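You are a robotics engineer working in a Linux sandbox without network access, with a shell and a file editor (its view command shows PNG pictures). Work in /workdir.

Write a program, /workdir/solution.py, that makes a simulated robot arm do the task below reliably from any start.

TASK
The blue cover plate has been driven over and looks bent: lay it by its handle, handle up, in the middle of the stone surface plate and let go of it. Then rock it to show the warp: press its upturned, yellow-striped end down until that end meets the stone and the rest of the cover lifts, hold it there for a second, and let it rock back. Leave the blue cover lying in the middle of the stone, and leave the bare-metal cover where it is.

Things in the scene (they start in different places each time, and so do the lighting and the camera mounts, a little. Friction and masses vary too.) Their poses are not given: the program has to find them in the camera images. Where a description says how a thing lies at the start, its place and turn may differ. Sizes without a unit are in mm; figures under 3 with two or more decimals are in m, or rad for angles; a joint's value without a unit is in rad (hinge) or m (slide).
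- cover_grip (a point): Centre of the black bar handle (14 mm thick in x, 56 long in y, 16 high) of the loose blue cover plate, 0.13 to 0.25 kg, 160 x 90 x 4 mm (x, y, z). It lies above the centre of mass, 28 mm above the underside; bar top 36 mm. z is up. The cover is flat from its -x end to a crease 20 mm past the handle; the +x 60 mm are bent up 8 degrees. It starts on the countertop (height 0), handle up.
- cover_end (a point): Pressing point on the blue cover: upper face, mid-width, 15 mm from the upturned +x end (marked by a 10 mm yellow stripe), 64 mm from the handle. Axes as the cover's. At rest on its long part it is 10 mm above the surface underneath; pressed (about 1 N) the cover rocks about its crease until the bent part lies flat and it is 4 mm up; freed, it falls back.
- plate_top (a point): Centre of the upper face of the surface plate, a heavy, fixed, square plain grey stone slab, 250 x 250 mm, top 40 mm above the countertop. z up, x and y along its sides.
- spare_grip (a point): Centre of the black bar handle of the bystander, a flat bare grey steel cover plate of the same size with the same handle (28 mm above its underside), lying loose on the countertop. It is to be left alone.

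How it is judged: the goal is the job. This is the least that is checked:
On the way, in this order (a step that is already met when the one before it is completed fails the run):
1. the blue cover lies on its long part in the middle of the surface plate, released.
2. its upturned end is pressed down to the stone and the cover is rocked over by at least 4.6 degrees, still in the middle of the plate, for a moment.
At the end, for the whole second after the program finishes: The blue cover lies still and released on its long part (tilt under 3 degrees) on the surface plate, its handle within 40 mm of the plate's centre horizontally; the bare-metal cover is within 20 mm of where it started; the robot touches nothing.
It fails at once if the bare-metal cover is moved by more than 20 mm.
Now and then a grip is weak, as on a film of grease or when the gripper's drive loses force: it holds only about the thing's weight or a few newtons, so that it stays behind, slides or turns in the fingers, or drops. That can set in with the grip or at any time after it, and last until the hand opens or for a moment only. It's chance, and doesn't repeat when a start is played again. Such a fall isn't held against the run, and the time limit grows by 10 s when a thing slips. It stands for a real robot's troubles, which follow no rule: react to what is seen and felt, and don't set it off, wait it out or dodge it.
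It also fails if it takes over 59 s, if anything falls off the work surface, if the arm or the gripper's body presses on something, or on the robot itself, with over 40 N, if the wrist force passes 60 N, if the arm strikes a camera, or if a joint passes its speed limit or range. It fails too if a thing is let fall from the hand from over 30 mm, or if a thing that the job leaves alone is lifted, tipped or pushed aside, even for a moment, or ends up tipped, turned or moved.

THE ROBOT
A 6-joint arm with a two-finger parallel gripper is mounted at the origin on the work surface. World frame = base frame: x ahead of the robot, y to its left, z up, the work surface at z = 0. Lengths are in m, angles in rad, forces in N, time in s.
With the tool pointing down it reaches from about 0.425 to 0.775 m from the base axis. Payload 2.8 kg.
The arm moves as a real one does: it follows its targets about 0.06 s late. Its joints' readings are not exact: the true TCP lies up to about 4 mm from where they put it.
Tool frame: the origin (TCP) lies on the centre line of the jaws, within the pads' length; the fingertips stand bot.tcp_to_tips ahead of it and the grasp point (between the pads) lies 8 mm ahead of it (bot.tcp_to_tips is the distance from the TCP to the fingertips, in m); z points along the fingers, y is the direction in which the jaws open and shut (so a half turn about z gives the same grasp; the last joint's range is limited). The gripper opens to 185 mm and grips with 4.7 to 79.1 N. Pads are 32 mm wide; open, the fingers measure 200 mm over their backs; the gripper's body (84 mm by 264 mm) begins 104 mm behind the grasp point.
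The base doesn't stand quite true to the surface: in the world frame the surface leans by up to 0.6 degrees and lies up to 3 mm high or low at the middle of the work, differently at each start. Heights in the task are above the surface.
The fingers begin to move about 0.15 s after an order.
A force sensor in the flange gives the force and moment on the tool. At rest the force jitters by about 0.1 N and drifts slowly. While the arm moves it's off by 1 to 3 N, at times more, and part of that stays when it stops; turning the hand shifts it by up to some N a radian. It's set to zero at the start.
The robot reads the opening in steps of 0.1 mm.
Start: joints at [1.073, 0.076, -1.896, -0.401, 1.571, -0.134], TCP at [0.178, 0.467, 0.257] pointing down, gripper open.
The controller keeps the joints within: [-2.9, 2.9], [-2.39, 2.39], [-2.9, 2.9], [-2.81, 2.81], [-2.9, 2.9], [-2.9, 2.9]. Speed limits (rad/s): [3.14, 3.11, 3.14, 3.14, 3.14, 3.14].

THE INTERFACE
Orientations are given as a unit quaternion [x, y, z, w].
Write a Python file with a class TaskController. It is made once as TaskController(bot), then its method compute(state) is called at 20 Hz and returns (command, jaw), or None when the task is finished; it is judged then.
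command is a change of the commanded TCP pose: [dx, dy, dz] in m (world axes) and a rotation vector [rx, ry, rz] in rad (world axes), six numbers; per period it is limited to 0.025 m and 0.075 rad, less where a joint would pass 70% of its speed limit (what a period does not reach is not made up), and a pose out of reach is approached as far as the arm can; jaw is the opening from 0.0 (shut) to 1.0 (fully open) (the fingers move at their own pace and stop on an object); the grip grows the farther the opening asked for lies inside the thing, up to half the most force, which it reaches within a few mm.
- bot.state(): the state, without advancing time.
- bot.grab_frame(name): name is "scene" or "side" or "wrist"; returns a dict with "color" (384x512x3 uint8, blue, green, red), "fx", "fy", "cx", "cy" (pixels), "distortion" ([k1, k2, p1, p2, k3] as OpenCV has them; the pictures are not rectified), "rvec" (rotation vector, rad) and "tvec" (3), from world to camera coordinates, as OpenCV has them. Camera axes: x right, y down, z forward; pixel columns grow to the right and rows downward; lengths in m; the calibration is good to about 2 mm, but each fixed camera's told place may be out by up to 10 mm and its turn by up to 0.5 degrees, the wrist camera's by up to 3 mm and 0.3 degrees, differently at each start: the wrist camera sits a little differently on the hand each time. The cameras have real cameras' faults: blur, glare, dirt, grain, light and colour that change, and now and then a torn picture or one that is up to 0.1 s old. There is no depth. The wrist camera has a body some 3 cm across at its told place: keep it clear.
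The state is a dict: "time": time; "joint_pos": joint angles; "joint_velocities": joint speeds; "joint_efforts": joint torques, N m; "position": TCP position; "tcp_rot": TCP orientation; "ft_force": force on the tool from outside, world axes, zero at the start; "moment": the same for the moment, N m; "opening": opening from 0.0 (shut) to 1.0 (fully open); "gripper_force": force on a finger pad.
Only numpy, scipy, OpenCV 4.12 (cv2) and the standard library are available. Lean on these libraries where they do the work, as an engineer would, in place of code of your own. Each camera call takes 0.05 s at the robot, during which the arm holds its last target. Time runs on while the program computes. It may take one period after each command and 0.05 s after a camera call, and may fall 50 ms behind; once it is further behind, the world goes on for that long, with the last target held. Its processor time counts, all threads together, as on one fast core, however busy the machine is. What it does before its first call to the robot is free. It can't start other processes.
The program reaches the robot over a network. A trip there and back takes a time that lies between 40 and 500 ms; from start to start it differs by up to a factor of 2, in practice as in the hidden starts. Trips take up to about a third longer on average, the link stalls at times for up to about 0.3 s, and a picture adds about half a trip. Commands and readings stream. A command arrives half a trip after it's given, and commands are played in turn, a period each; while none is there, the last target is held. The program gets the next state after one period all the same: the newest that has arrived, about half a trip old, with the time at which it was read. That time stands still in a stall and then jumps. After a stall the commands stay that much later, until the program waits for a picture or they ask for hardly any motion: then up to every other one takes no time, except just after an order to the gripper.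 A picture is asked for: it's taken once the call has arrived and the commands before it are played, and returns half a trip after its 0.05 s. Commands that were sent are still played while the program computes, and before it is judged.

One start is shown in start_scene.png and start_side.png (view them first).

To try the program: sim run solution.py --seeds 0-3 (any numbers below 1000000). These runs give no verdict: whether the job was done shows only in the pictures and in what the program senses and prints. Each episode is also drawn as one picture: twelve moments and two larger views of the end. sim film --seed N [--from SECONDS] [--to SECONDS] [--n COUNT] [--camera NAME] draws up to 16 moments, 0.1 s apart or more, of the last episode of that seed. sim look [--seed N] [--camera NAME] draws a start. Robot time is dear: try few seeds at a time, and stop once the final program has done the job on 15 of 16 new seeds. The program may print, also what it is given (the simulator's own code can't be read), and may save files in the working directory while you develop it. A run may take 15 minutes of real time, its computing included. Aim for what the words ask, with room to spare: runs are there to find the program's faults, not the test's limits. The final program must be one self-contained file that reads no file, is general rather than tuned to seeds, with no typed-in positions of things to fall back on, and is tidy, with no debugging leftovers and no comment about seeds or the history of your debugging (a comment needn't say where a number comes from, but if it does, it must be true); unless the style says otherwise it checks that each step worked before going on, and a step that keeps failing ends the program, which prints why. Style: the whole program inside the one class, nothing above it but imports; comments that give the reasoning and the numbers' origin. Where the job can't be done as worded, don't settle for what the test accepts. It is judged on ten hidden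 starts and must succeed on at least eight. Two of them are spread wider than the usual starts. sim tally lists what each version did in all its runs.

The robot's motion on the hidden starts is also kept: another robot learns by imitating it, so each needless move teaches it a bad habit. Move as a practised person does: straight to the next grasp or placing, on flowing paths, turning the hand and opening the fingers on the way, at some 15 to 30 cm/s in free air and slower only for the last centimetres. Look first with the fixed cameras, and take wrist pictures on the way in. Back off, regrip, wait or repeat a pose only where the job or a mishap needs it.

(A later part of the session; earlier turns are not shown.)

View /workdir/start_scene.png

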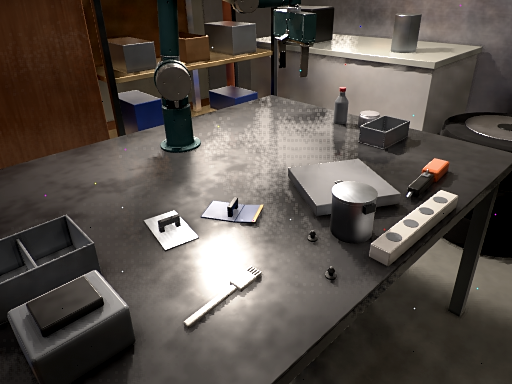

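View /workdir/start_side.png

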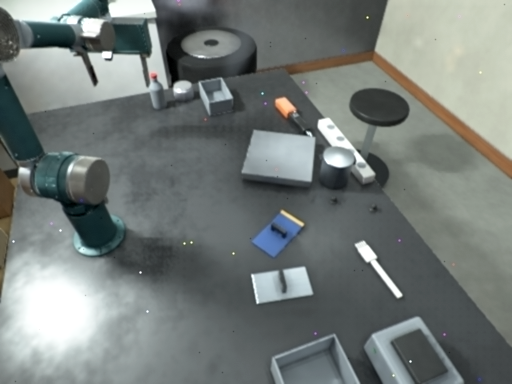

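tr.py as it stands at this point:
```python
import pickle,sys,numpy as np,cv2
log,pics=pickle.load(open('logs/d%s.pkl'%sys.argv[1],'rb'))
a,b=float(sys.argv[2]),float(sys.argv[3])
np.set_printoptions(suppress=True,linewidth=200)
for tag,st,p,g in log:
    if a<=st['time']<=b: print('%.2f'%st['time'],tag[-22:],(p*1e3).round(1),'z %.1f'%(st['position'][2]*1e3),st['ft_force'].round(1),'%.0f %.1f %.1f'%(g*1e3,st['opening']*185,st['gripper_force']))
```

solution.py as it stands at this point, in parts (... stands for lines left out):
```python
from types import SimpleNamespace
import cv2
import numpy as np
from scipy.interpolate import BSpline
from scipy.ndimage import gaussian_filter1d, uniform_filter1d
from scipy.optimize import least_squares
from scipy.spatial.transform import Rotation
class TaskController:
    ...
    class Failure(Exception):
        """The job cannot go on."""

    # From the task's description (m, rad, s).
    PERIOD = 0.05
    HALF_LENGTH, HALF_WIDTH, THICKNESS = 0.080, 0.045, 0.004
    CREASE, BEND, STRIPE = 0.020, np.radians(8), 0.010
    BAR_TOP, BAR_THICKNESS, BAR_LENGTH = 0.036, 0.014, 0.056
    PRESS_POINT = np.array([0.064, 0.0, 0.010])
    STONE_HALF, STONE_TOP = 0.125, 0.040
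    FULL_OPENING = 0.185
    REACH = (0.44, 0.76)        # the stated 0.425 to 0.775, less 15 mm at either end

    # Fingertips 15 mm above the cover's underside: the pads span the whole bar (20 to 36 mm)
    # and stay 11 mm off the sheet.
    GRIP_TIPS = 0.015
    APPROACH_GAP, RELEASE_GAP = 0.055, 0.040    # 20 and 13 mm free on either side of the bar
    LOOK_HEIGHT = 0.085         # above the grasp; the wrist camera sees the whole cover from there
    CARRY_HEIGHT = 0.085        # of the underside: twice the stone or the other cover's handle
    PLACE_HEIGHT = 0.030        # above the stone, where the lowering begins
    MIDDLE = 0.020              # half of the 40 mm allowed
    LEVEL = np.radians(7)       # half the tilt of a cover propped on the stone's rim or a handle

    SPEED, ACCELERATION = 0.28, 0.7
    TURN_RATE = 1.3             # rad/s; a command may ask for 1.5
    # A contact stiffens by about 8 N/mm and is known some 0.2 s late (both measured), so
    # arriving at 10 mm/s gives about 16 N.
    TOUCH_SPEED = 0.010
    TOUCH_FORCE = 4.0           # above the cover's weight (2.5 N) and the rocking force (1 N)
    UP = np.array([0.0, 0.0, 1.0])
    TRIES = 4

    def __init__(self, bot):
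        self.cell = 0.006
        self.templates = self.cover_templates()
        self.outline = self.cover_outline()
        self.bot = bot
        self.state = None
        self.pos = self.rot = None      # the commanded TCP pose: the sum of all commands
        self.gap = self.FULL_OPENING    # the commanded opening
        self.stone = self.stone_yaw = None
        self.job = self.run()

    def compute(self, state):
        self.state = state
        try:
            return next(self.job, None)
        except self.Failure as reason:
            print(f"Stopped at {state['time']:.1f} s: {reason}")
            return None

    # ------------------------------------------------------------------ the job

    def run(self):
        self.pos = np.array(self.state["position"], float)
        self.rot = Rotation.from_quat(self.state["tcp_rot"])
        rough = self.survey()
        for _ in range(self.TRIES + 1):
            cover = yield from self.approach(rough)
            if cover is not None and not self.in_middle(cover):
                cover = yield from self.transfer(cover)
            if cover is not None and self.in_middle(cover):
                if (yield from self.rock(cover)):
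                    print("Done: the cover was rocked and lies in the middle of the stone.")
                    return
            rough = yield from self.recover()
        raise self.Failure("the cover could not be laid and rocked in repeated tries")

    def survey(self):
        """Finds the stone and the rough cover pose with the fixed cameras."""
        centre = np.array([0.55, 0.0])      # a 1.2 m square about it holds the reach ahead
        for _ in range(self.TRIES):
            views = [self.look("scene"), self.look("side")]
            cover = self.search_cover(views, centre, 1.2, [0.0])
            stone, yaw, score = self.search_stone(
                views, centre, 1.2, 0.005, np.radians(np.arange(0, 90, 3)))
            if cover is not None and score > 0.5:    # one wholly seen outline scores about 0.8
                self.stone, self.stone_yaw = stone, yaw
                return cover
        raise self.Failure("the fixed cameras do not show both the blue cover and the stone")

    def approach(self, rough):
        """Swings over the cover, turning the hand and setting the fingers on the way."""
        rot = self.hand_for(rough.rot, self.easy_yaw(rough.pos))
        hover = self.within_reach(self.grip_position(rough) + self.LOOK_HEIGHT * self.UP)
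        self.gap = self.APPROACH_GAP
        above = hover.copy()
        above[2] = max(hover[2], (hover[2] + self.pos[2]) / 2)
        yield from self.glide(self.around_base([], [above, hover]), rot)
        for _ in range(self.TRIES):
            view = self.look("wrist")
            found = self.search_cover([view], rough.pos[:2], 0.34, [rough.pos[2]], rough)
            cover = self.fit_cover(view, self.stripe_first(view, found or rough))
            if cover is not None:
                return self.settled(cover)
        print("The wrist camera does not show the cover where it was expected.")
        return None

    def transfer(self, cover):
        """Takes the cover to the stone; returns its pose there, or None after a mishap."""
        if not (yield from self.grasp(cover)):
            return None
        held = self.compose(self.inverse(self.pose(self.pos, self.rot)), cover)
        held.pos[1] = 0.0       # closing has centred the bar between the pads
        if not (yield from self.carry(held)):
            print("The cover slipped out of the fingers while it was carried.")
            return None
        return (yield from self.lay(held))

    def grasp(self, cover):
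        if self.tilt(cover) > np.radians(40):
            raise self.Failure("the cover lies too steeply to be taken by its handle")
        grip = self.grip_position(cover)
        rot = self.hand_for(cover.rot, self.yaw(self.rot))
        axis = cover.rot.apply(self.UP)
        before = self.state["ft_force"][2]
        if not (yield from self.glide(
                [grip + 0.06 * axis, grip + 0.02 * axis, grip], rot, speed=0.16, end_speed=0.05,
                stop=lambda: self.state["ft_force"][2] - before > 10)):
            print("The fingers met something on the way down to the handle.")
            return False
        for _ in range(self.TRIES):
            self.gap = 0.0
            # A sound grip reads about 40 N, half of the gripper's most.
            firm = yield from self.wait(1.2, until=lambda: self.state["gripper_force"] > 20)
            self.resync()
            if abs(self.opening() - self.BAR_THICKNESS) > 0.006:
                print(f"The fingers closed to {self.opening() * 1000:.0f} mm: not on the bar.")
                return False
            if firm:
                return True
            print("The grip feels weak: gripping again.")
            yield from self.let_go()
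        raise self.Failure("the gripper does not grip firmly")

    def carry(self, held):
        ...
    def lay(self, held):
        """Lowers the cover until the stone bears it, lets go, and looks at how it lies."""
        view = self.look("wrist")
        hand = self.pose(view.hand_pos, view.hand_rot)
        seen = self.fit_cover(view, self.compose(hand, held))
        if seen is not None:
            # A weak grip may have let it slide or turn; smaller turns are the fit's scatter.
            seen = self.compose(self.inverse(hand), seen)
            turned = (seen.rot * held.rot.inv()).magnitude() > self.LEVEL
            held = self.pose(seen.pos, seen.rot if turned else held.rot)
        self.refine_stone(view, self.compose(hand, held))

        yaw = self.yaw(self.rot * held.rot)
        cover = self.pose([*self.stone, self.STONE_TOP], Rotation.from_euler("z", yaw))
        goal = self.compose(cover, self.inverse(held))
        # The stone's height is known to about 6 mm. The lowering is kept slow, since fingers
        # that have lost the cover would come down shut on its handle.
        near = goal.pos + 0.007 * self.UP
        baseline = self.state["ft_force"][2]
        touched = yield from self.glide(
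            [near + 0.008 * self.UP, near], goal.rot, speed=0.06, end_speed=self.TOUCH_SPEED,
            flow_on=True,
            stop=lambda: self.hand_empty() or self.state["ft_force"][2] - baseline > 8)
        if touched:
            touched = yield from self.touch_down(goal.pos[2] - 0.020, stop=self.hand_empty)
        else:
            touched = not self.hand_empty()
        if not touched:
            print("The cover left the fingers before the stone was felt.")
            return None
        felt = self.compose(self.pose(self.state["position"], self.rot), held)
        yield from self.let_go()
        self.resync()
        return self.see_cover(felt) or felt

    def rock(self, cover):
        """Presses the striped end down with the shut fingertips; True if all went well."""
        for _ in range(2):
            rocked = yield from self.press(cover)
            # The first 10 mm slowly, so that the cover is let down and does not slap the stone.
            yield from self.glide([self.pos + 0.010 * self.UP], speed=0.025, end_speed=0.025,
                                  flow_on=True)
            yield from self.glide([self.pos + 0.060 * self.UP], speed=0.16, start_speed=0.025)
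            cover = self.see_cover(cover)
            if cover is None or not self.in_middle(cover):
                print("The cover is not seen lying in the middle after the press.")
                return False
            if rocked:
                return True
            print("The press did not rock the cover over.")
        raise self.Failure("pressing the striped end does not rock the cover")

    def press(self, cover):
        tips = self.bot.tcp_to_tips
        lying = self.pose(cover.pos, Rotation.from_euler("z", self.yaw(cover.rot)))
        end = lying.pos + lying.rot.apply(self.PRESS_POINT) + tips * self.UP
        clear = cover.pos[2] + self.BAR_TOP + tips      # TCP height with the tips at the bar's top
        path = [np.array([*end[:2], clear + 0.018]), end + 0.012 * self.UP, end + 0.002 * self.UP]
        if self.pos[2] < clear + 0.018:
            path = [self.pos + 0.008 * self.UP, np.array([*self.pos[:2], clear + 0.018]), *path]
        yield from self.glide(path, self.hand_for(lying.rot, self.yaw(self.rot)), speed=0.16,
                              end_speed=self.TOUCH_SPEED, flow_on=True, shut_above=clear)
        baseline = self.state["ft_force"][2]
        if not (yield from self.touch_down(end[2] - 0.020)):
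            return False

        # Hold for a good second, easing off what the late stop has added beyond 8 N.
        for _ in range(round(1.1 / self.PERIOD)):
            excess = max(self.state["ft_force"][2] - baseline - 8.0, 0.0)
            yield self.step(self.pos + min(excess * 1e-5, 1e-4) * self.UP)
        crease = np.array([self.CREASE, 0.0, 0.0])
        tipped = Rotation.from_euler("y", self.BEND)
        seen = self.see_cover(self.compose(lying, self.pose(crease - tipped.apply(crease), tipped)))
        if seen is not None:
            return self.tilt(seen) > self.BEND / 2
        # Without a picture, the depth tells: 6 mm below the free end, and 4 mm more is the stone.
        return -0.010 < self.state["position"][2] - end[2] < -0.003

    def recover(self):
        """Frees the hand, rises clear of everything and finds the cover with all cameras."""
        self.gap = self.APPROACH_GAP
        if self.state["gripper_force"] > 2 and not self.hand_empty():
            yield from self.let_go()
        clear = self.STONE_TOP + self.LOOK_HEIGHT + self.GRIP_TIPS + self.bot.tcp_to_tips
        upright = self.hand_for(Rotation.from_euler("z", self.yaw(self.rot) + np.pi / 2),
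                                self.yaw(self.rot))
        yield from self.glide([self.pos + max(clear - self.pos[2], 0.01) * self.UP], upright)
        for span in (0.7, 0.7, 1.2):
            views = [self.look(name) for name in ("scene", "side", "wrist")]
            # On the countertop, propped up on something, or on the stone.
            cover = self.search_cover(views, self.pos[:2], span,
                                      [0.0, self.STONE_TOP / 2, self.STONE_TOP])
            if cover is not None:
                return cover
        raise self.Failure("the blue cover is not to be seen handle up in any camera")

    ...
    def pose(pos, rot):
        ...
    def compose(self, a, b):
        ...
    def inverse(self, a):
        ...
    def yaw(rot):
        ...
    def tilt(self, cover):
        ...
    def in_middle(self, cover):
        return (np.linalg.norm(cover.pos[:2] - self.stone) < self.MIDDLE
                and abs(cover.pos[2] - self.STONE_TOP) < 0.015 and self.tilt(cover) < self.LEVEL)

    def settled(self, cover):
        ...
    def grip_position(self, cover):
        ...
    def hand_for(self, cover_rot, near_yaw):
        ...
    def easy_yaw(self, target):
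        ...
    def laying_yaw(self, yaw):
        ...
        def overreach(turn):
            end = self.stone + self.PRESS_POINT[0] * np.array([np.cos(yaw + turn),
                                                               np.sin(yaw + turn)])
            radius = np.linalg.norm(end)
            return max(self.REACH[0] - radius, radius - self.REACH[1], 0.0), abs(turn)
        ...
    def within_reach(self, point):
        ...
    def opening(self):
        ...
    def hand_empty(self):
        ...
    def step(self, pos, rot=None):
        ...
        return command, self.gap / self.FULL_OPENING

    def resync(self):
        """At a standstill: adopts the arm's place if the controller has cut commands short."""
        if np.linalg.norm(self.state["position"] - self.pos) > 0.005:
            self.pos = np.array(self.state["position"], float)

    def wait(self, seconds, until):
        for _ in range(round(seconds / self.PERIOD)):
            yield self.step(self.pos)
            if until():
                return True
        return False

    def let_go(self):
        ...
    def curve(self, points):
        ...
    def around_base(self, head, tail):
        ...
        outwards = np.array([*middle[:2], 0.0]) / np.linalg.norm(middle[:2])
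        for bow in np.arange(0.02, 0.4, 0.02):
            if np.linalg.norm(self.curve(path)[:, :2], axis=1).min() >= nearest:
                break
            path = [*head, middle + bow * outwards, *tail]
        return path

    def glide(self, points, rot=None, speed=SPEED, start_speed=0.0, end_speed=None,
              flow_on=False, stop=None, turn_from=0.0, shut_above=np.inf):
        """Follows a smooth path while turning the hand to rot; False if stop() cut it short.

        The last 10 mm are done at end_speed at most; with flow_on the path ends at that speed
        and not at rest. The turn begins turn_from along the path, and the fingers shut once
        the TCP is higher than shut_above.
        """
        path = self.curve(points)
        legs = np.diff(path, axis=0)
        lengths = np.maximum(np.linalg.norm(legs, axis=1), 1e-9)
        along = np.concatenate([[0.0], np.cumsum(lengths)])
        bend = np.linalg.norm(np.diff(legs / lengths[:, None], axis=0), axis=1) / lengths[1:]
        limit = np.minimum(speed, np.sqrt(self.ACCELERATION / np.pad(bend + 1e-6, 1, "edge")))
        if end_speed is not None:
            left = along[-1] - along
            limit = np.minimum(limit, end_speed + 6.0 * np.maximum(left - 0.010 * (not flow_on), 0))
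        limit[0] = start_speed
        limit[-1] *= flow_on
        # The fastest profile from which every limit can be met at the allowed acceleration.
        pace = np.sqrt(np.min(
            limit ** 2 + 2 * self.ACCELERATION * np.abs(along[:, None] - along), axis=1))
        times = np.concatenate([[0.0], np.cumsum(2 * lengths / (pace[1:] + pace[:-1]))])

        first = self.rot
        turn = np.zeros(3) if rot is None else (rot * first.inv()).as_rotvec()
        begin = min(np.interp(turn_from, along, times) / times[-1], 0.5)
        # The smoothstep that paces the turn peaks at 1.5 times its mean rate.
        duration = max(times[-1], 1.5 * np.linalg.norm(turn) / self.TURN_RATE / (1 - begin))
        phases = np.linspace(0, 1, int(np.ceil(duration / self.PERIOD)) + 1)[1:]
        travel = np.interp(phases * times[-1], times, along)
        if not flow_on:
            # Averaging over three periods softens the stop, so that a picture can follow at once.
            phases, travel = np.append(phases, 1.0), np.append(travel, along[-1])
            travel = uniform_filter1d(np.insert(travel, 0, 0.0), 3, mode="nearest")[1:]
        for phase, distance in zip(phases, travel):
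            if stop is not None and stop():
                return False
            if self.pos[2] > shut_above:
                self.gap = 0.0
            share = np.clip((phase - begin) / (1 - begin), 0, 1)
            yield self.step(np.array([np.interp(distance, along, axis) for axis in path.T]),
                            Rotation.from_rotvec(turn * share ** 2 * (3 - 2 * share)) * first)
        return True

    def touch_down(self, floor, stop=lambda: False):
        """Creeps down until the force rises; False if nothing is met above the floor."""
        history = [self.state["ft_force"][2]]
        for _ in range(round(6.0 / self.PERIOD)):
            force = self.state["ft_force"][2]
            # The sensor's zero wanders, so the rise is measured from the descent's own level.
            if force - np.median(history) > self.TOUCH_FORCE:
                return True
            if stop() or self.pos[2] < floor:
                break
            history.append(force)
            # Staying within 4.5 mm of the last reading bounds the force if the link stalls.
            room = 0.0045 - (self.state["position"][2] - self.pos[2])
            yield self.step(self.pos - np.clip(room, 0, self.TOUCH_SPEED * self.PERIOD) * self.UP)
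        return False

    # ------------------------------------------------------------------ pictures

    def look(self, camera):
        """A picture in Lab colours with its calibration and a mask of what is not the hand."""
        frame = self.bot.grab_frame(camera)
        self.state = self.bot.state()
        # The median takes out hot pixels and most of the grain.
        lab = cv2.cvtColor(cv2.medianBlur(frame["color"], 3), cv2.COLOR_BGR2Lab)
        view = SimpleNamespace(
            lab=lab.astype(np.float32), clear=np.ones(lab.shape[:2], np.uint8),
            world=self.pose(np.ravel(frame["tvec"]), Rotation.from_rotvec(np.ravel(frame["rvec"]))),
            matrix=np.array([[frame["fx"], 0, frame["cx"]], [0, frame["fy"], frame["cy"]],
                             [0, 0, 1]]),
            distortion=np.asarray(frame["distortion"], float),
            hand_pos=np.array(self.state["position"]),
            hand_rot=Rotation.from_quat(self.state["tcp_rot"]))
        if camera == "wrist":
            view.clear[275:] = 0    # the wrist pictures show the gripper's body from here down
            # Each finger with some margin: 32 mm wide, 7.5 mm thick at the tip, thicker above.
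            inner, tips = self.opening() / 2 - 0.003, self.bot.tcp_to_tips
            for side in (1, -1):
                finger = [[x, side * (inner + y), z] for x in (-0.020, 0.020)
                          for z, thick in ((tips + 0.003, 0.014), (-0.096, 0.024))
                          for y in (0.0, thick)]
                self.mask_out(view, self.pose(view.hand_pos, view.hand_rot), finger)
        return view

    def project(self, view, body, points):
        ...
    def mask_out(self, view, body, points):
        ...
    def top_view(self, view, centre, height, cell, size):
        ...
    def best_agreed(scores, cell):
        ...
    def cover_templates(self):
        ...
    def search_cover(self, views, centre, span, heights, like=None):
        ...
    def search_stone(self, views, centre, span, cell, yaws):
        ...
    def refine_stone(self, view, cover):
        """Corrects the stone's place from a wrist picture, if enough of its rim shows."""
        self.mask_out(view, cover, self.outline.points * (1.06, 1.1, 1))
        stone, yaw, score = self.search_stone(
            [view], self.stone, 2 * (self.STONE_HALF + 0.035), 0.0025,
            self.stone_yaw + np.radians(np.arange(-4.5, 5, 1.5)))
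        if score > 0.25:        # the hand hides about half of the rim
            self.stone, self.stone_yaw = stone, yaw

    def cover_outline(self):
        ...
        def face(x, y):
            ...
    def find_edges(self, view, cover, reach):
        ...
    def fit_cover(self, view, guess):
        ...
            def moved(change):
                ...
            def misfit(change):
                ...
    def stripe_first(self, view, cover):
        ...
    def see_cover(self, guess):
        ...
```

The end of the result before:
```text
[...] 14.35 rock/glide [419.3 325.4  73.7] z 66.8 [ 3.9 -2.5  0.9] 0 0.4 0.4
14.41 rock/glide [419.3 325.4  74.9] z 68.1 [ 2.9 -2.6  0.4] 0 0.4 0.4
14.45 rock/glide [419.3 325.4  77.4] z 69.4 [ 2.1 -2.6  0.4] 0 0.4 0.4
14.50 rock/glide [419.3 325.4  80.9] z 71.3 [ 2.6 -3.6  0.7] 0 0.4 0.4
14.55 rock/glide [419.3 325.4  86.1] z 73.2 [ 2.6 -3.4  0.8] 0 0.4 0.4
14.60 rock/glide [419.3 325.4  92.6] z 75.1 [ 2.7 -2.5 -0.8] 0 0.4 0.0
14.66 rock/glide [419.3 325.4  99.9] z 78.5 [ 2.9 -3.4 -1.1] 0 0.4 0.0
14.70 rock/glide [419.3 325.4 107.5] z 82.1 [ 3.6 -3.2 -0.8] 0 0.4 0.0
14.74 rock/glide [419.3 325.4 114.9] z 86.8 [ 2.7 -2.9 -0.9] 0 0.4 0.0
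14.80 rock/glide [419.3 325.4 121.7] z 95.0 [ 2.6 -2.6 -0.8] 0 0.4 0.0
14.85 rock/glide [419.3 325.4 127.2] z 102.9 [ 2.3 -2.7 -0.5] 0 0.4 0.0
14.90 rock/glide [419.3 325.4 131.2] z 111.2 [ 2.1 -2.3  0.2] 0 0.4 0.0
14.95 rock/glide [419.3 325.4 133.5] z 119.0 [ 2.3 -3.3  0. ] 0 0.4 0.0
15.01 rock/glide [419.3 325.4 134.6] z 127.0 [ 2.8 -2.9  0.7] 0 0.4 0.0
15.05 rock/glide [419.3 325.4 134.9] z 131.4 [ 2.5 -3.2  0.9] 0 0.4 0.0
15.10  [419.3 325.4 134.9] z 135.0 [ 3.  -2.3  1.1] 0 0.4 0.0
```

```bash
cd /workdir; python3 - <<'E'
s=open('solution.py').read()
def rep(a,b):
    global s
    assert s.count(a)==1,a
    s=s.replace(a,b)
def between(a,b,new):
    global s
    i=s.index(a);j=s.index(b,i); s=s[:i]+new+s[j:]
between("    # A contact stiffens","    TOUCH_FORCE",'''    # A contact stiffens by up to 24 N/mm and is known some 0.15 s late (both measured), so
    # arriving at 4 mm/s gives about 15 N. The creep starts at 16 mm/s, 6 mm before that.
    TOUCH_SPEED, CREEP_SPEED, CREEP_LENGTH = 0.004, 0.016, 0.006
''')
rep('''        self.stone = self.stone_yaw = None
''','''        self.backlog = 0                # idle commands needed to catch up after link stalls
        self.stone = self.stone_yaw = None
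        self.rocked = False
''')
rep('''    def compute(self, state):
''','''    def compute(self, state):
        # A stalled period leaves the commands one period later; two idle ones make that up.
        if self.state is not None and state["time"] <= self.state["time"]:
            self.backlog += 2
''')
between("            if cover is not None and self.in_middle(cover):\n","            rough = yield from self.recover",'''            if self.in_middle(cover) and not self.rocked:
                cover = yield from self.rock(cover)
            if self.in_middle(cover):
                print("Done: the cover was rocked and lies in the middle of the stone.")
                return
''')
between("        for _ in range(self.TRIES):\n            view = self.look(\"wrist\")","    def transfer",'''        for _ in range(3):
            view = self.look("wrist")
            found = self.search_cover([view], rough.pos[:2], 0.34, [rough.pos[2]], rough)
            cover = self.fit_cover(view, self.stripe_first(view, found or rough))
            if cover is not None:
                return self.settled(cover)
        # With its edges lost in glare, the colour match alone is good to a 6 mm cell: enough
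        # for the open fingers to clear the bar.
        if found is None:
            print("The wrist camera does not show the cover where it was expected.")
        return found

''')
between("        # The stone's height is known","        felt =",'''        # The stone's height is known to some 5 mm. The lowering is kept slow, since fingers
        # that have lost the cover would come down shut on its handle.
        slow_from = goal.pos[2] + 0.002
        near = np.array([*goal.pos[:2], slow_from + self.CREEP_LENGTH])
        baseline = self.state["ft_force"][2]
        if (yield from self.glide(
                [near + 0.006 * self.UP, near], goal.rot, speed=0.06, end_speed=self.CREEP_SPEED,
                stop=lambda: self.hand_empty() or self.state["ft_force"][2] - baseline > 8)):
            if not (yield from self.touch_down(slow_from, stop=self.hand_empty)):
                print("The stone was not felt under the cover.")
                return None
        elif self.hand_empty():
            print("The cover slipped out of the fingers while it was lowered.")
            return None
''')
between("    def rock(self","    def recover",'''    def rock(self, cover):
        """Rocks the cover and lets it back; returns its pose afterwards, or None if unseen."""
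        for _ in range(2):
            self.rocked = yield from self.press(cover)
            # The first 12 mm slowly, so that the cover is let down and does not slap the stone.
            yield from self.glide([self.pos + 0.012 * self.UP], speed=0.03, end_speed=0.03)
            yield from self.glide([self.pos + 0.060 * self.UP], speed=0.16, start_speed=0.03)
            cover = self.see_cover(cover)
            if self.rocked or not self.in_middle(cover):
                return cover
            print("The press did not rock the cover over.")
        raise self.Failure("pressing the striped end does not rock the cover")

    def press(self, cover):
        """Hops over the handle and holds the striped end down with the shut fingertips.

        Returns True if the stone was felt under that end and the cover was tipped.
        """
        tips = self.bot.tcp_to_tips
        lying = self.pose(cover.pos, Rotation.from_euler("z", self.yaw(cover.rot)))
        # TCP heights: with the end flat on the stone, and with the tips level with the bar's top.
        bottom = cover.pos[2] + self.THICKNESS + tips
        clear = cover.pos[2] + self.BAR_TOP + tips
        slow_from = bottom + 0.001
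        near = np.array([*(lying.pos + lying.rot.apply([self.PRESS_POINT, 0, 0]))[:2],
                         slow_from + self.CREEP_LENGTH])
        path = [np.array([*near[:2], clear + 0.018]), near + 0.010 * self.UP, near]
        if self.pos[2] < clear + 0.018:
            path = [self.pos + 0.008 * self.UP, np.array([*self.pos[:2], clear + 0.018]), *path]
        yield from self.glide(path, self.hand_for(lying.rot, self.yaw(self.rot)), speed=0.16,
                              end_speed=self.CREEP_SPEED, shut_above=clear)
        if not (yield from self.touch_down(slow_from)):
            return False

        # With the picture that follows, the end is held down for a good second.
        yield from self.wait(0.9)
        crease = np.array([self.CREASE, 0.0, 0.0])
        tipped = Rotation.from_euler("y", self.BEND)
        seen = self.see_cover(self.compose(lying, self.pose(crease - tipped.apply(crease), tipped)))
        if seen is not None:
            return self.tilt(seen) > 0.6 * self.BEND
        # Without a usable picture the depth tells: the bare stone is 4 mm lower.
        return abs(self.state["position"][2] - bottom) < self.THICKNESS

''')
between("        self.gap = self.APPROACH_GAP\n        if self.state[\"gripper_force\"]","        upright",'''        if self.gap == 0.0 and not self.hand_empty():
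            yield from self.let_go()
        self.gap = max(self.gap, self.APPROACH_GAP)
        clear = self.STONE_TOP + self.BAR_TOP + 0.030 + self.bot.tcp_to_tips
''')
rep("PRESS_POINT = np.array([0.064, 0.0, 0.010])","PRESS_POINT = 0.064")
rep("self.PRESS_POINT[0] * np.array([np.cos(yaw + turn),\n                                                               np.sin(yaw + turn)])","self.PRESS_POINT * np.array([np.cos(yaw + turn), np.sin(yaw + turn)])")
rep("    APPROACH_GAP, RELEASE_GAP = 0.055, 0.040    # 20 and 13 mm free on either side of the bar\n","    APPROACH_GAP = 0.055        # 20 mm free on either side of the bar\n")
rep('''        return (np.linalg.norm(cover.pos[:2] - self.stone) < self.MIDDLE
''','''        return (cover is not None and np.linalg.norm(cover.pos[:2] - self.stone) < self.MIDDLE
''')
between("    def wait(self","    def curve",'''    def wait(self, seconds, until=lambda: False):
        for _ in range(round(seconds / self.PERIOD)):
            self.backlog = max(self.backlog - 1, 0)
            yield self.step(self.pos)
            if until():
                return True
        return False

    def let_go(self):
        """Opens by 13 mm on either side, and goes on as soon as both pads are well clear."""
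        closed = self.opening()
        self.gap = closed + 0.026
        if not (yield from self.wait(2.0, lambda: self.opening() > closed + 0.008)):
            raise self.Failure("the fingers do not open")

''')
rep('''end_speed=None,
              flow_on=False, stop=None,''','''end_speed=0.0,
              stop=None,''')
between("        The last 10 mm are done","        path = self.curve(points)",'''        With an end_speed the path tapers to that speed and the next move takes over from there.
        The turn begins turn_from along the path, and the fingers shut once the TCP is higher
        than shut_above.
        """
''')
between("        if end_speed is not None:","        # The fastest",'''        if end_speed:
            limit = np.minimum(limit, end_speed + 6.0 * (along[-1] - along))
        limit[[0, -1]] = start_speed, end_speed
''')
rep("if not flow_on:","if not end_speed:")
rep("speed=0.16, end_speed=0.05,","speed=0.15,")
between("    def touch_down","    # ------------------------------------------------------------------ pictures",'''    def touch_down(self, slow_from, stop=lambda: False):
        """Creeps down, at its slowest below slow_from, until the force rises.

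        False if stop() says so or nothing is met within 20 mm more.
        """
        history = [self.state["ft_force"][2]]
        while self.pos[2] > slow_from - 0.020 and not stop():
            force = self.state["ft_force"][2]
            # The sensor's zero wanders, so the rise is measured from the descent's own level.
            if force - np.median(history) > self.TOUCH_FORCE:
                return True
            history.append(force)
            if self.backlog:
                # Whatever is queued would still be played after the contact is felt.
                yield from self.wait(self.PERIOD)
            else:
                speed = np.interp(self.pos[2] - slow_from, (0, self.CREEP_LENGTH),
                                  (self.TOUCH_SPEED, self.CREEP_SPEED))
                yield self.step(self.pos - speed * self.PERIOD * self.UP)
        return False

''')
rep('''        self.state = self.bot.state()
''','''        self.state = self.bot.state()
        self.backlog = 0    # a picture waits for all earlier commands
''')
open('solution.py','w').write(s)
E
cat solution.py devtail.py > dev.py; sim run dev.py --seeds 6-11
```

```text
seed 6: ran (16.43 s, 0.26 s of it while the program computed)
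  peaks (forces smoothed over 0.04 s; joint_speed as a share of its limit): {'wrist_N': 18.54, 'joint_speed': 0.2}
  printed:
      fit 4.0 approach/glide [ 533.9 -163.3    3.3] [  2.1   0.5 122.4] 0.97
      fit 8.1 transfer/carry/glide [449.7 282.9  72.2] [  0.7   0.6 122.5] 1.00
      stone [449. 283.] [452. 271.]
      fit 9.7 transfer/lay/let_go/wait [452.5 271.   44.5] [  0.8   0.3 122.5] 0.96
      fit 13.8 rock/press/wait [453.4 270.9  46.2] [ -0.3   8.9 122.6] 1.00
      fit 15.1 rock/glide [452.8 270.8  43.9] [  1.1   0.6 124.1] 0.99
    Done: the cover was rocked and lies in the middle of the stone.
      log 14964 q6 max 0.98
seed 7: ran (18.34 s, 0.25 s of it while the program computed)
  peaks (forces smoothed over 0.04 s; joint_speed as a share of its limit): {'wrist_N': 14.84, 'joint_speed': 0.21}
  printed:
      fit 4.9 approach/glide [ 453.6 -398.6   -1.2] [  1.5   0.8 146.8] 0.96
      fit 10.0 transfer/carry/glide [554.  342.5  70.7] [-1.000e-01  1.200e+00  1.469e+02] 0.99
      stone [555. 342.] [565. 320.]
      fit 12.1 transfer/lay/let_go/wait [566.  320.1  44.1] [-1.000e-01  3.000e-01  1.468e+02] 0.94
      fit 15.7 rock/press/wait [566.5 320.1  46.6] [ -0.5   9.2 146.7] 1.00
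      fit 17.0 rock/glide [566.4 319.2  43.8] [  0.9   1.2 147.3] 1.00
    Done: the cover was rocked and lies in the middle of the stone.
      log 14963 q6 max 1.87
seed 8: ran (16.61 s, 0.27 s of it while the program computed)
  peaks (forces smoothed over 0.04 s; joint_speed as a share of its limit): {'wrist_N': 10.95, 'joint_speed': 0.26}
  printed:
      fit 3.5 approach/glide [ 4.466e+02 -1.720e+01  4.000e-01] [ 2.2  1.3 82.5] 0.94
      fit 7.1 transfer/carry/glide [541.6 286.4  68.6] [ 0.6  2.  82.6] 0.99
      stone [543. 286.] [533. 303.]
      fit 10.0 transfer/lay/let_go/wait [532.9 303.6  39.1] [ 0.   0.9 82.3] 0.98
      fit 14.0 rock/press/wait [533.  303.3  40.7] [-0.8  9.7 82.6] 1.00
      fit 15.3 rock/glide [532.5 302.8  38.1] [ 1.5  1.2 83.4] 0.97
    Done: the cover was rocked and lies in the middle of the stone.
      log 14962 q6 max 0.63
seed 9: ran (16.3 s, 0.26 s of it while the program computed)
  peaks (forces smoothed over 0.04 s; joint_speed as a share of its limit): {'wrist_N': 12.7, 'joint_speed': 0.2}
  printed:
      fit 3.5 approach/glide [509.7 -77.1  -0.8] [  2.2   0.6 128. ] 1.00
      fit 7.2 transfer/carry/glide [474.2 285.1  69.5] [  0.8   0.4 128. ] 1.00
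      stone [475. 288.] [488. 278.]
      fit 10.1 transfer/lay/let_go/wait [489.  278.4  38.1] [  0.4   0.6 128.1] 0.90
      fit 13.7 rock/press/wait [489.2 278.2  40.2] [  0.4   9.2 128.1] 1.00
      fit 15.0 rock/glide [489.4 277.9  37. ] [  1.    1.1 129.2] 1.00
    Done: the cover was rocked and lies in the middle of the stone.
      log 14965 q6 max 0.96
seed 10: ran (16.78 s, 0.2 s of it while the program computed)
  peaks (forces smoothed over 0.04 s; joint_speed as a share of its limit): {'wrist_N': 14.11, 'joint_speed': 0.2}
  printed:
      fit 4.3 approach/glide [ 579.3 -257.6   -0.8] [ -1.7   0.5 -29.2] 1.00
      fit 8.4 transfer/carry/glide [506.7 182.6  70.3] [ -0.5  -1.9 -29.1] 0.94
      stone [510. 180.] [508. 158.]
      fit 10.8 transfer/lay/let_go/wait [508.6 157.2  40. ] [ -0.3   0.6 -29.1] 0.99
      fit 14.2 rock/press/wait [508.6 156.9  42.2] [ -0.3   9.4 -29.3] 1.00
      fit 15.5 rock/glide [507.8 156.6  38.6] [ -0.3   1.5 -29.4] 1.00
    Done: the cover was rocked and lies in the middle of the stone.
      log 16305 q6 max 1.59
seed 11: ran (16.5 s, 0.2 s of it while the program computed)
  peaks (forces smoothed over 0.04 s; joint_speed as a share of its limit): {'wrist_N': 13.38, 'joint_speed': 0.25}
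  printed:
      fit 3.3 approach/glide [465.   -8.8  -4.4] [ 1.6  1.1 61.3] 0.94
      fit 6.7 transfer/carry/glide [532.5 281.8  66.4] [ 0.1  2.  61.4] 0.99
      stone [535. 284.] [533. 291.]
      fit 10.7 transfer/lay/let_go/wait [533.3 291.4  34.1] [ 0.   1.2 61.3] 0.96
      fit 13.9 rock/press/wait [533.2 290.9  35.9] [-1.   9.8 61.3] 1.00
      fit 15.2 rock/glide [532.6 290.4  33.4] [ 0.7  1.8 61.1] 0.99
    Done: the cover was rocked and lies in the middle of the stone.
      log 16360 q6 max 0.95
seed 6 drawn, picture: /workdir/pics/film_37_6.png
seed 7 drawn, picture: /workdir/pics/film_37_7.png
seed 8 drawn, picture: /workdir/pics/film_37_8.png
seed 9 drawn, picture: /workdir/pics/film_37_9.png
seed 10 drawn, picture: /workdir/pics/film_37_10.png
seed 11 drawn, picture: /workdir/pics/film_37_11.png
6 run
```

```bash
cd /workdir; cat > plot.py <<'E'
import pickle,sys,numpy as np,cv2
ims=[]
for pid in sys.argv[1:]:
    log,pics=pickle.load(open('logs/d%s.pkl'%pid,'rb'))
    t=np.array([l[1]['time'] for l in log]);p=np.array([l[1]['position'] for l in log]);f=np.array([l[1]['ft_force'][2] for l in log]);o=np.array([l[1]['opening'] for l in log])
    k=np.r_[True,np.diff(t)>0];t,p,f,o=t[k],p[k],f[k],o[k]
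    v=np.linalg.norm(np.gradient(p,t,axis=0),axis=1)
    im=np.full((300,1500,3),255,np.uint8);sx=1500/max(18,t[-1]+.2)
    for s in range(40): cv2.line(im,(int(s*sx),0),(int(s*sx),300),(220,)*3);cv2.putText(im,str(s),(int(s*sx),12),0,.4,0)
    for y,c in((v*800,(255,0,0)),(p[:,2]*1000,(0,140,0)),(f*8,(0,0,255)),(o*185*1.5,(0,180,220))):
        cv2.polylines(im,[np.c_[t*sx,280-y].astype('i4')],False,c,1,16)
    print(pid,'rmin',np.linalg.norm(p[:,:2],axis=1).min(),'stale',(~k).sum());ims.append(im)
cv2.imwrite('o.png',np.vstack(ims))
E
python3 plot.py 14964 14962 16360 14963
```

View /workdir/o.png

View /workdir/pics/film_37_10.png

```text
14964 rmin 0.4368690111946012 stale 6
14962 rmin 0.44274271964506634 stale 6
16360 rmin 0.4475708216211757 stale 1
14963 rmin 0.43815791352657374 stale 7
```

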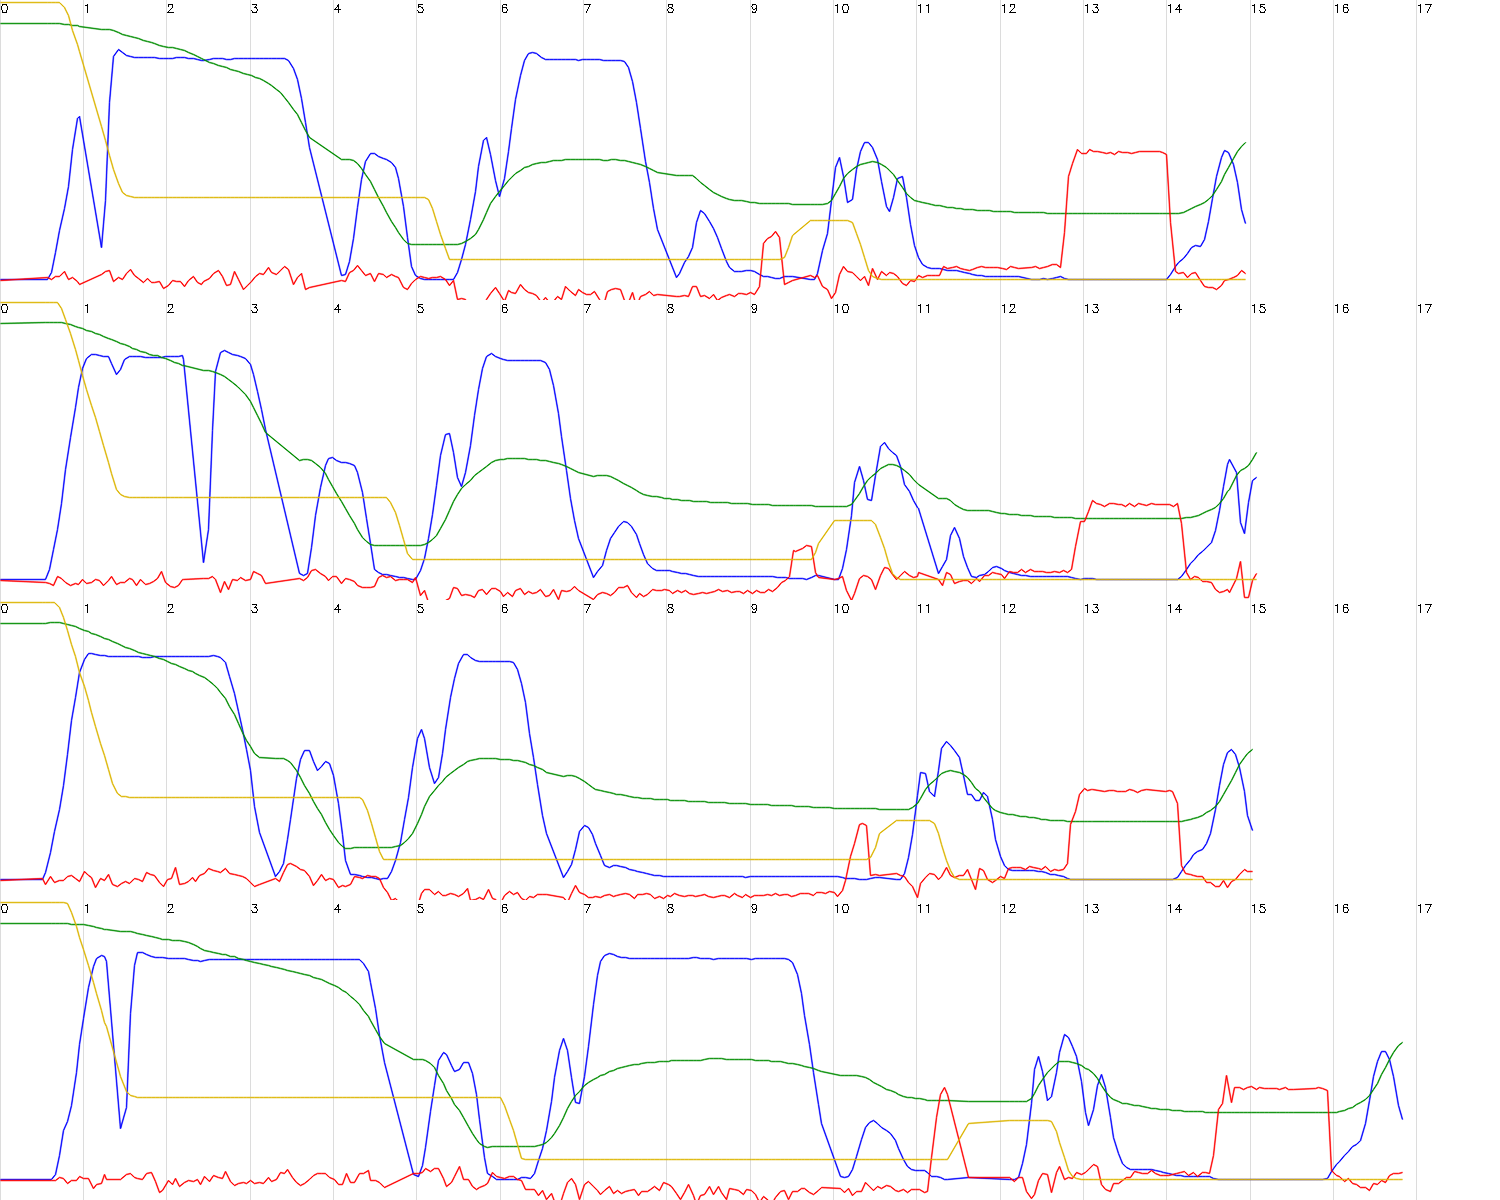

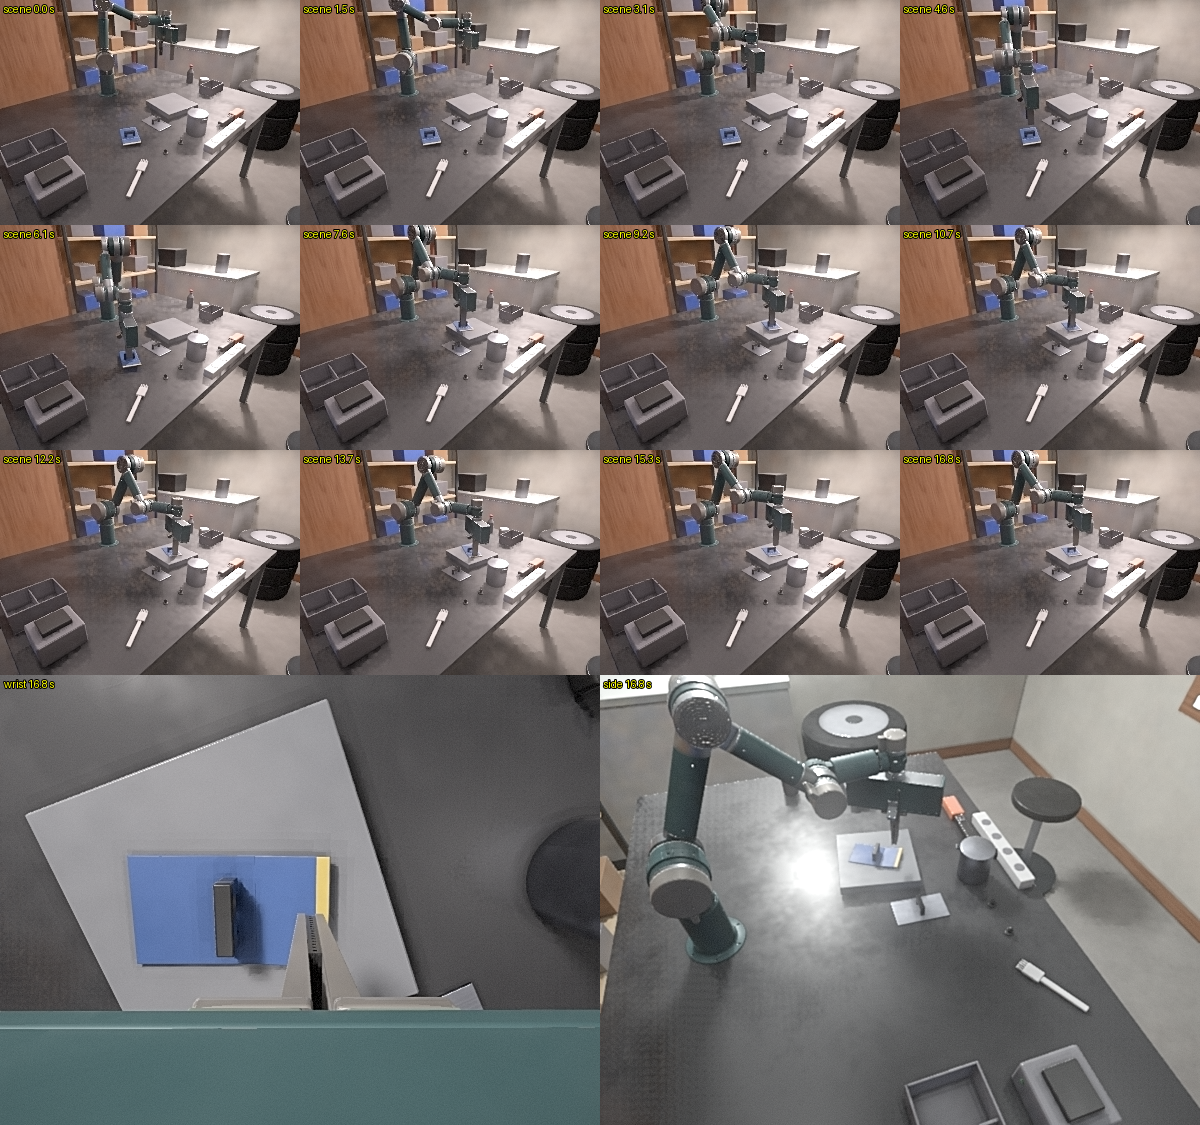

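```bash
cd /workdir; python3 - <<'E'
s=open('solution.py').read()
def rep(a,b):
    global s
    assert s.count(a)==1,a
    s=s.replace(a,b)
rep('''    # A contact stiffens by up to 24 N/mm and is known some 0.15 s late (both measured), so
    # arriving at 4 mm/s gives about 15 N. The creep starts at 16 mm/s, 6 mm before that.
    TOUCH_SPEED, CREEP_SPEED, CREEP_LENGTH = 0.004, 0.016, 0.006
''','''    # A contact is known some 0.15 s late and stiffens by about 13 N/mm through the gripped
    # handle and 24 N/mm under the fingertips (all measured): these speeds give some 15 N.
    LAY_SPEED, PRESS_SPEED = 0.008, 0.004
    CREEP_SPEED, CREEP_LENGTH = 0.018, 0.006    # the taper that leads down to them
''')
rep("self.touch_down(slow_from, stop=self.hand_empty)","self.touch_down(slow_from, self.LAY_SPEED, self.hand_empty)")
rep("self.touch_down(slow_from))","self.touch_down(slow_from, self.PRESS_SPEED))")
rep("def touch_down(self, slow_from, stop","def touch_down(self, slow_from, slowest, stop")
rep("(self.TOUCH_SPEED, self.CREEP_SPEED))","(slowest, self.CREEP_SPEED))")
rep("2 * (self.STONE_HALF + 0.035)","2 * (self.STONE_HALF + 0.045)")
open('solution.py','w').write(s)
E
mk(){ (cat solution.py devtail.py; cat <<E
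    n=0
    def hook(s,r):
        d=np.linalg.norm(s.pos[:2]-s.stone) if s.stone is not None else 9
        if s.n==0 and ($2): s.n=1; print('  FORCED DROP',s.state['time'])
        if 0<s.n<=$3: s.n+=1; return r[0],0.11
        return r
E
) > $1; }
mk dA.py "'carry' in s.tag" 9; mk dB.py "'carry' in s.tag and d<.26" 5; mk dC.py "'carry' in s.tag and d<.40" 5; mk dD.py "'carry' in s.tag and d<.004" 5
sim run dA.py --seeds 12; sim run dB.py --seeds 13-14;  sim run dC.py --seeds 3-4; sim run dD.py --seeds 15
```

```text
seed 12: ran (21.42 s, 0.33 s of it while the program computed)
  peaks (forces smoothed over 0.04 s; joint_speed as a share of its limit): {'wrist_N': 11.7, 'joint_speed': 0.21}
  printed:
      fit 4.6 approach/glide [ 572.5 -347.2    5.1] [ -1.4  -0.  -86.1] 0.95
      FORCED DROP 5.9833
    The cover slipped out of the fingers while it was carried.
      fit 8.4 approach/glide [ 571.4 -346.1    5.1] [ -1.2   0.2 -86.5] 0.94
      fit 13.2 transfer/carry/glide [453.4 299.3  72.2] [ -0.3   0.  -86.6] 1.00
      stone [455. 300.] [450. 310.]
      fit 15.0 transfer/lay/let_go/wait [450.8 311.4  40.4] [  0.3  -0.8 -86.5] 0.91
      fit 18.9 rock/press/wait [450.8 311.4  42.2] [  0.2   8.4 -86.4] 1.00
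      fit 20.1 rock/glide [450.5 311.5  37.7] [  0.2   0.9 -88.5] 0.98
    Done: the cover was rocked and lies in the middle of the stone.
      log 20292 q6 max 0.71
seed 12 drawn, picture: /workdir/pics/film_38_12.png
1 run
seed 13: ran (22.01 s, 0.31 s of it while the program computed)
  peaks (forces smoothed over 0.04 s; joint_speed as a share of its limit): {'wrist_N': 17.44, 'joint_speed': 0.22}
  printed:
      fit 4.5 approach/glide [ 6.023e+02 -3.302e+02  4.000e-01] [  -2.    -0.3 -161.9] 0.98
      FORCED DROP 7.7417
    The cover slipped out of the fingers while it was carried.
      fit 10.4 approach/glide [600.3  89.4   1.7] [  -2.1   -0.6 -163.6] 0.94
      fit 13.8 transfer/carry/glide [606.3 292.8  69.5] [  -0.2   -1.7 -163.8] 0.98
      stone [610. 293.] [610. 290.]
      fit 15.5 transfer/lay/let_go/wait [610.8 291.   41.2] [-1.000e-01 -5.000e-01 -1.638e+02] 0.90
      fit 19.4 rock/press/wait [611.2 291.1  41.8] [   1.6    8.9 -164.2] 0.90
      fit 20.7 rock/glide [610.7 291.2  39.1] [  -1.3    1.2 -163.7] 0.88
    Done: the cover was rocked and lies in the middle of the stone.
      log 21376 q6 max 1.64
seed 14: ran (19.11 s, 0.32 s of it while the program computed)
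  peaks (forces smoothed over 0.04 s; joint_speed as a share of its limit): {'wrist_N': 11.6, 'joint_speed': 0.22}
  printed:
      fit 3.6 approach/glide [606.5 -66.    1.1] [ -1.4  -0.9 -92.3] 1.00
      FORCED DROP 5.6833
    The cover slipped out of the fingers while it was carried.
      fit 8.1 approach/glide [608.8  17.7  23.4] [ -1.3  22.  -94.1] 1.00
      fit 11.2 transfer/carry/glide [617.2 236.6  71.2] [  1.3  -0.2 -94.1] 1.00
      stone [617. 235.] [627. 228.]
      fit 13.1 transfer/lay/let_go/wait [628.  226.9  39. ] [  0.5  -0.2 -94.3] 0.98
      fit 16.6 rock/press/wait [627.8 227.   40.8] [  0.6   8.5 -94.4] 1.00
      fit 17.8 rock/glide [627.2 227.   37.8] [ -0.6   0.6 -94.7] 1.00
    Done: the cover was rocked and lies in the middle of the stone.
      log 21378 q6 max 0.33
seed 13 drawn, picture: /workdir/pics/film_40_13.png
seed 14 drawn, picture: /workdir/pics/film_40_14.png
2 run
seed 3: ran (20.79 s, 0.33 s of it while the program computed)
  peaks (forces smoothed over 0.04 s; joint_speed as a share of its limit): {'wrist_N': 14.04, 'joint_speed': 0.22}
  printed:
      fit 4.2 approach/glide [ 463.7 -278.7   -2.2] [ 1.9 -0.  40.1] 0.98
      FORCED DROP 6.5917
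    The cover slipped out of the fingers while it was carried.
      fit 9.1 approach/glide [549.  -99.    1.2] [ 3.4  2.4 54.1] 0.94
      fit 12.6 transfer/carry/glide [555.5 237.   70.2] [ 2.2  2.1 54.4] 0.99
      stone [558. 237.] [553. 247.]
      fit 14.7 transfer/lay/let_go/wait [554.4 248.4  39.1] [-0.7  0.1 54. ] 0.95
      fit 18.2 rock/press/wait [554.3 248.3  41.2] [-0.6  8.6 54.1] 1.00
      fit 19.5 rock/glide [553.5 248.1  37.2] [ 1.  1. 54.] 0.98
    Done: the cover was rocked and lies in the middle of the stone.
      log 23601 q6 max 1.00
seed 4: ran (20.92 s, 0.33 s of it while the program computed)
  peaks (forces smoothed over 0.04 s; joint_speed as a share of its limit): {'wrist_N': 17.31, 'joint_speed': 0.46}
  printed:
      fit 4.5 approach/glide [ 477.8 -294.3    1. ] [ 2.   1.4 79.3] 0.95
      FORCED DROP 6.8583
    The cover slipped out of the fingers while it was carried.
      fit 9.5 approach/glide [ 404.  -149.5    4.9] [ -1.2   0.9 108. ] 0.97
      fit 13.3 transfer/carry/glide [504.  202.9  69.3] [ -2.5   1.8 108. ] 0.96
      stone [506. 204.] [521. 189.]
      fit 15.3 transfer/lay/let_go/wait [522.3 189.5  39. ] [  0.3   0.7 108. ] 0.92
      fit 18.3 rock/press/wait [522.7 189.2  40.9] [  0.5   9.6 108.1] 0.99
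      fit 19.6 rock/glide [522.4 188.8  37.7] [  2.    1.1 110.3] 1.00
    Done: the cover was rocked and lies in the middle of the stone.
      log 23602 q6 max 0.85
seed 3 drawn, picture: /workdir/pics/film_42_3.png
seed 4 drawn, picture: /workdir/pics/film_42_4.png
2 run
seed 15: ran (16.35 s, 0.31 s of it while the program computed)
  peaks (forces smoothed over 0.04 s; joint_speed as a share of its limit): {'wrist_N': 20.62, 'joint_speed': 0.2}
  printed:
      fit 3.9 approach/glide [ 511.7 -154.3   -1.8] [  2.1   0.2 132.6] 1.00
      FORCED DROP 7.35
      fit 8.0 transfer/carry/glide [466.8 263.5  59.3] [-1.000e-01  6.000e-01  1.326e+02] 0.88
      stone [470. 263.] [470. 260.]
    The stone was not felt under the cover.
      fit 10.1 approach/glide [467.4 264.1  40.6] [  0.6   0.2 133.2] 0.96
      fit 13.8 rock/press/wait [468.2 264.6  42.7] [ -0.5   8.9 133.7] 0.99
      fit 15.0 rock/glide [468.  263.8  39. ] [  0.6   1.1 135.1] 1.00
    Done: the cover was rocked and lies in the middle of the stone.
      log 25800 q6 max 1.16
seed 15 drawn, picture: /workdir/pics/film_43_15.png
1 run
```

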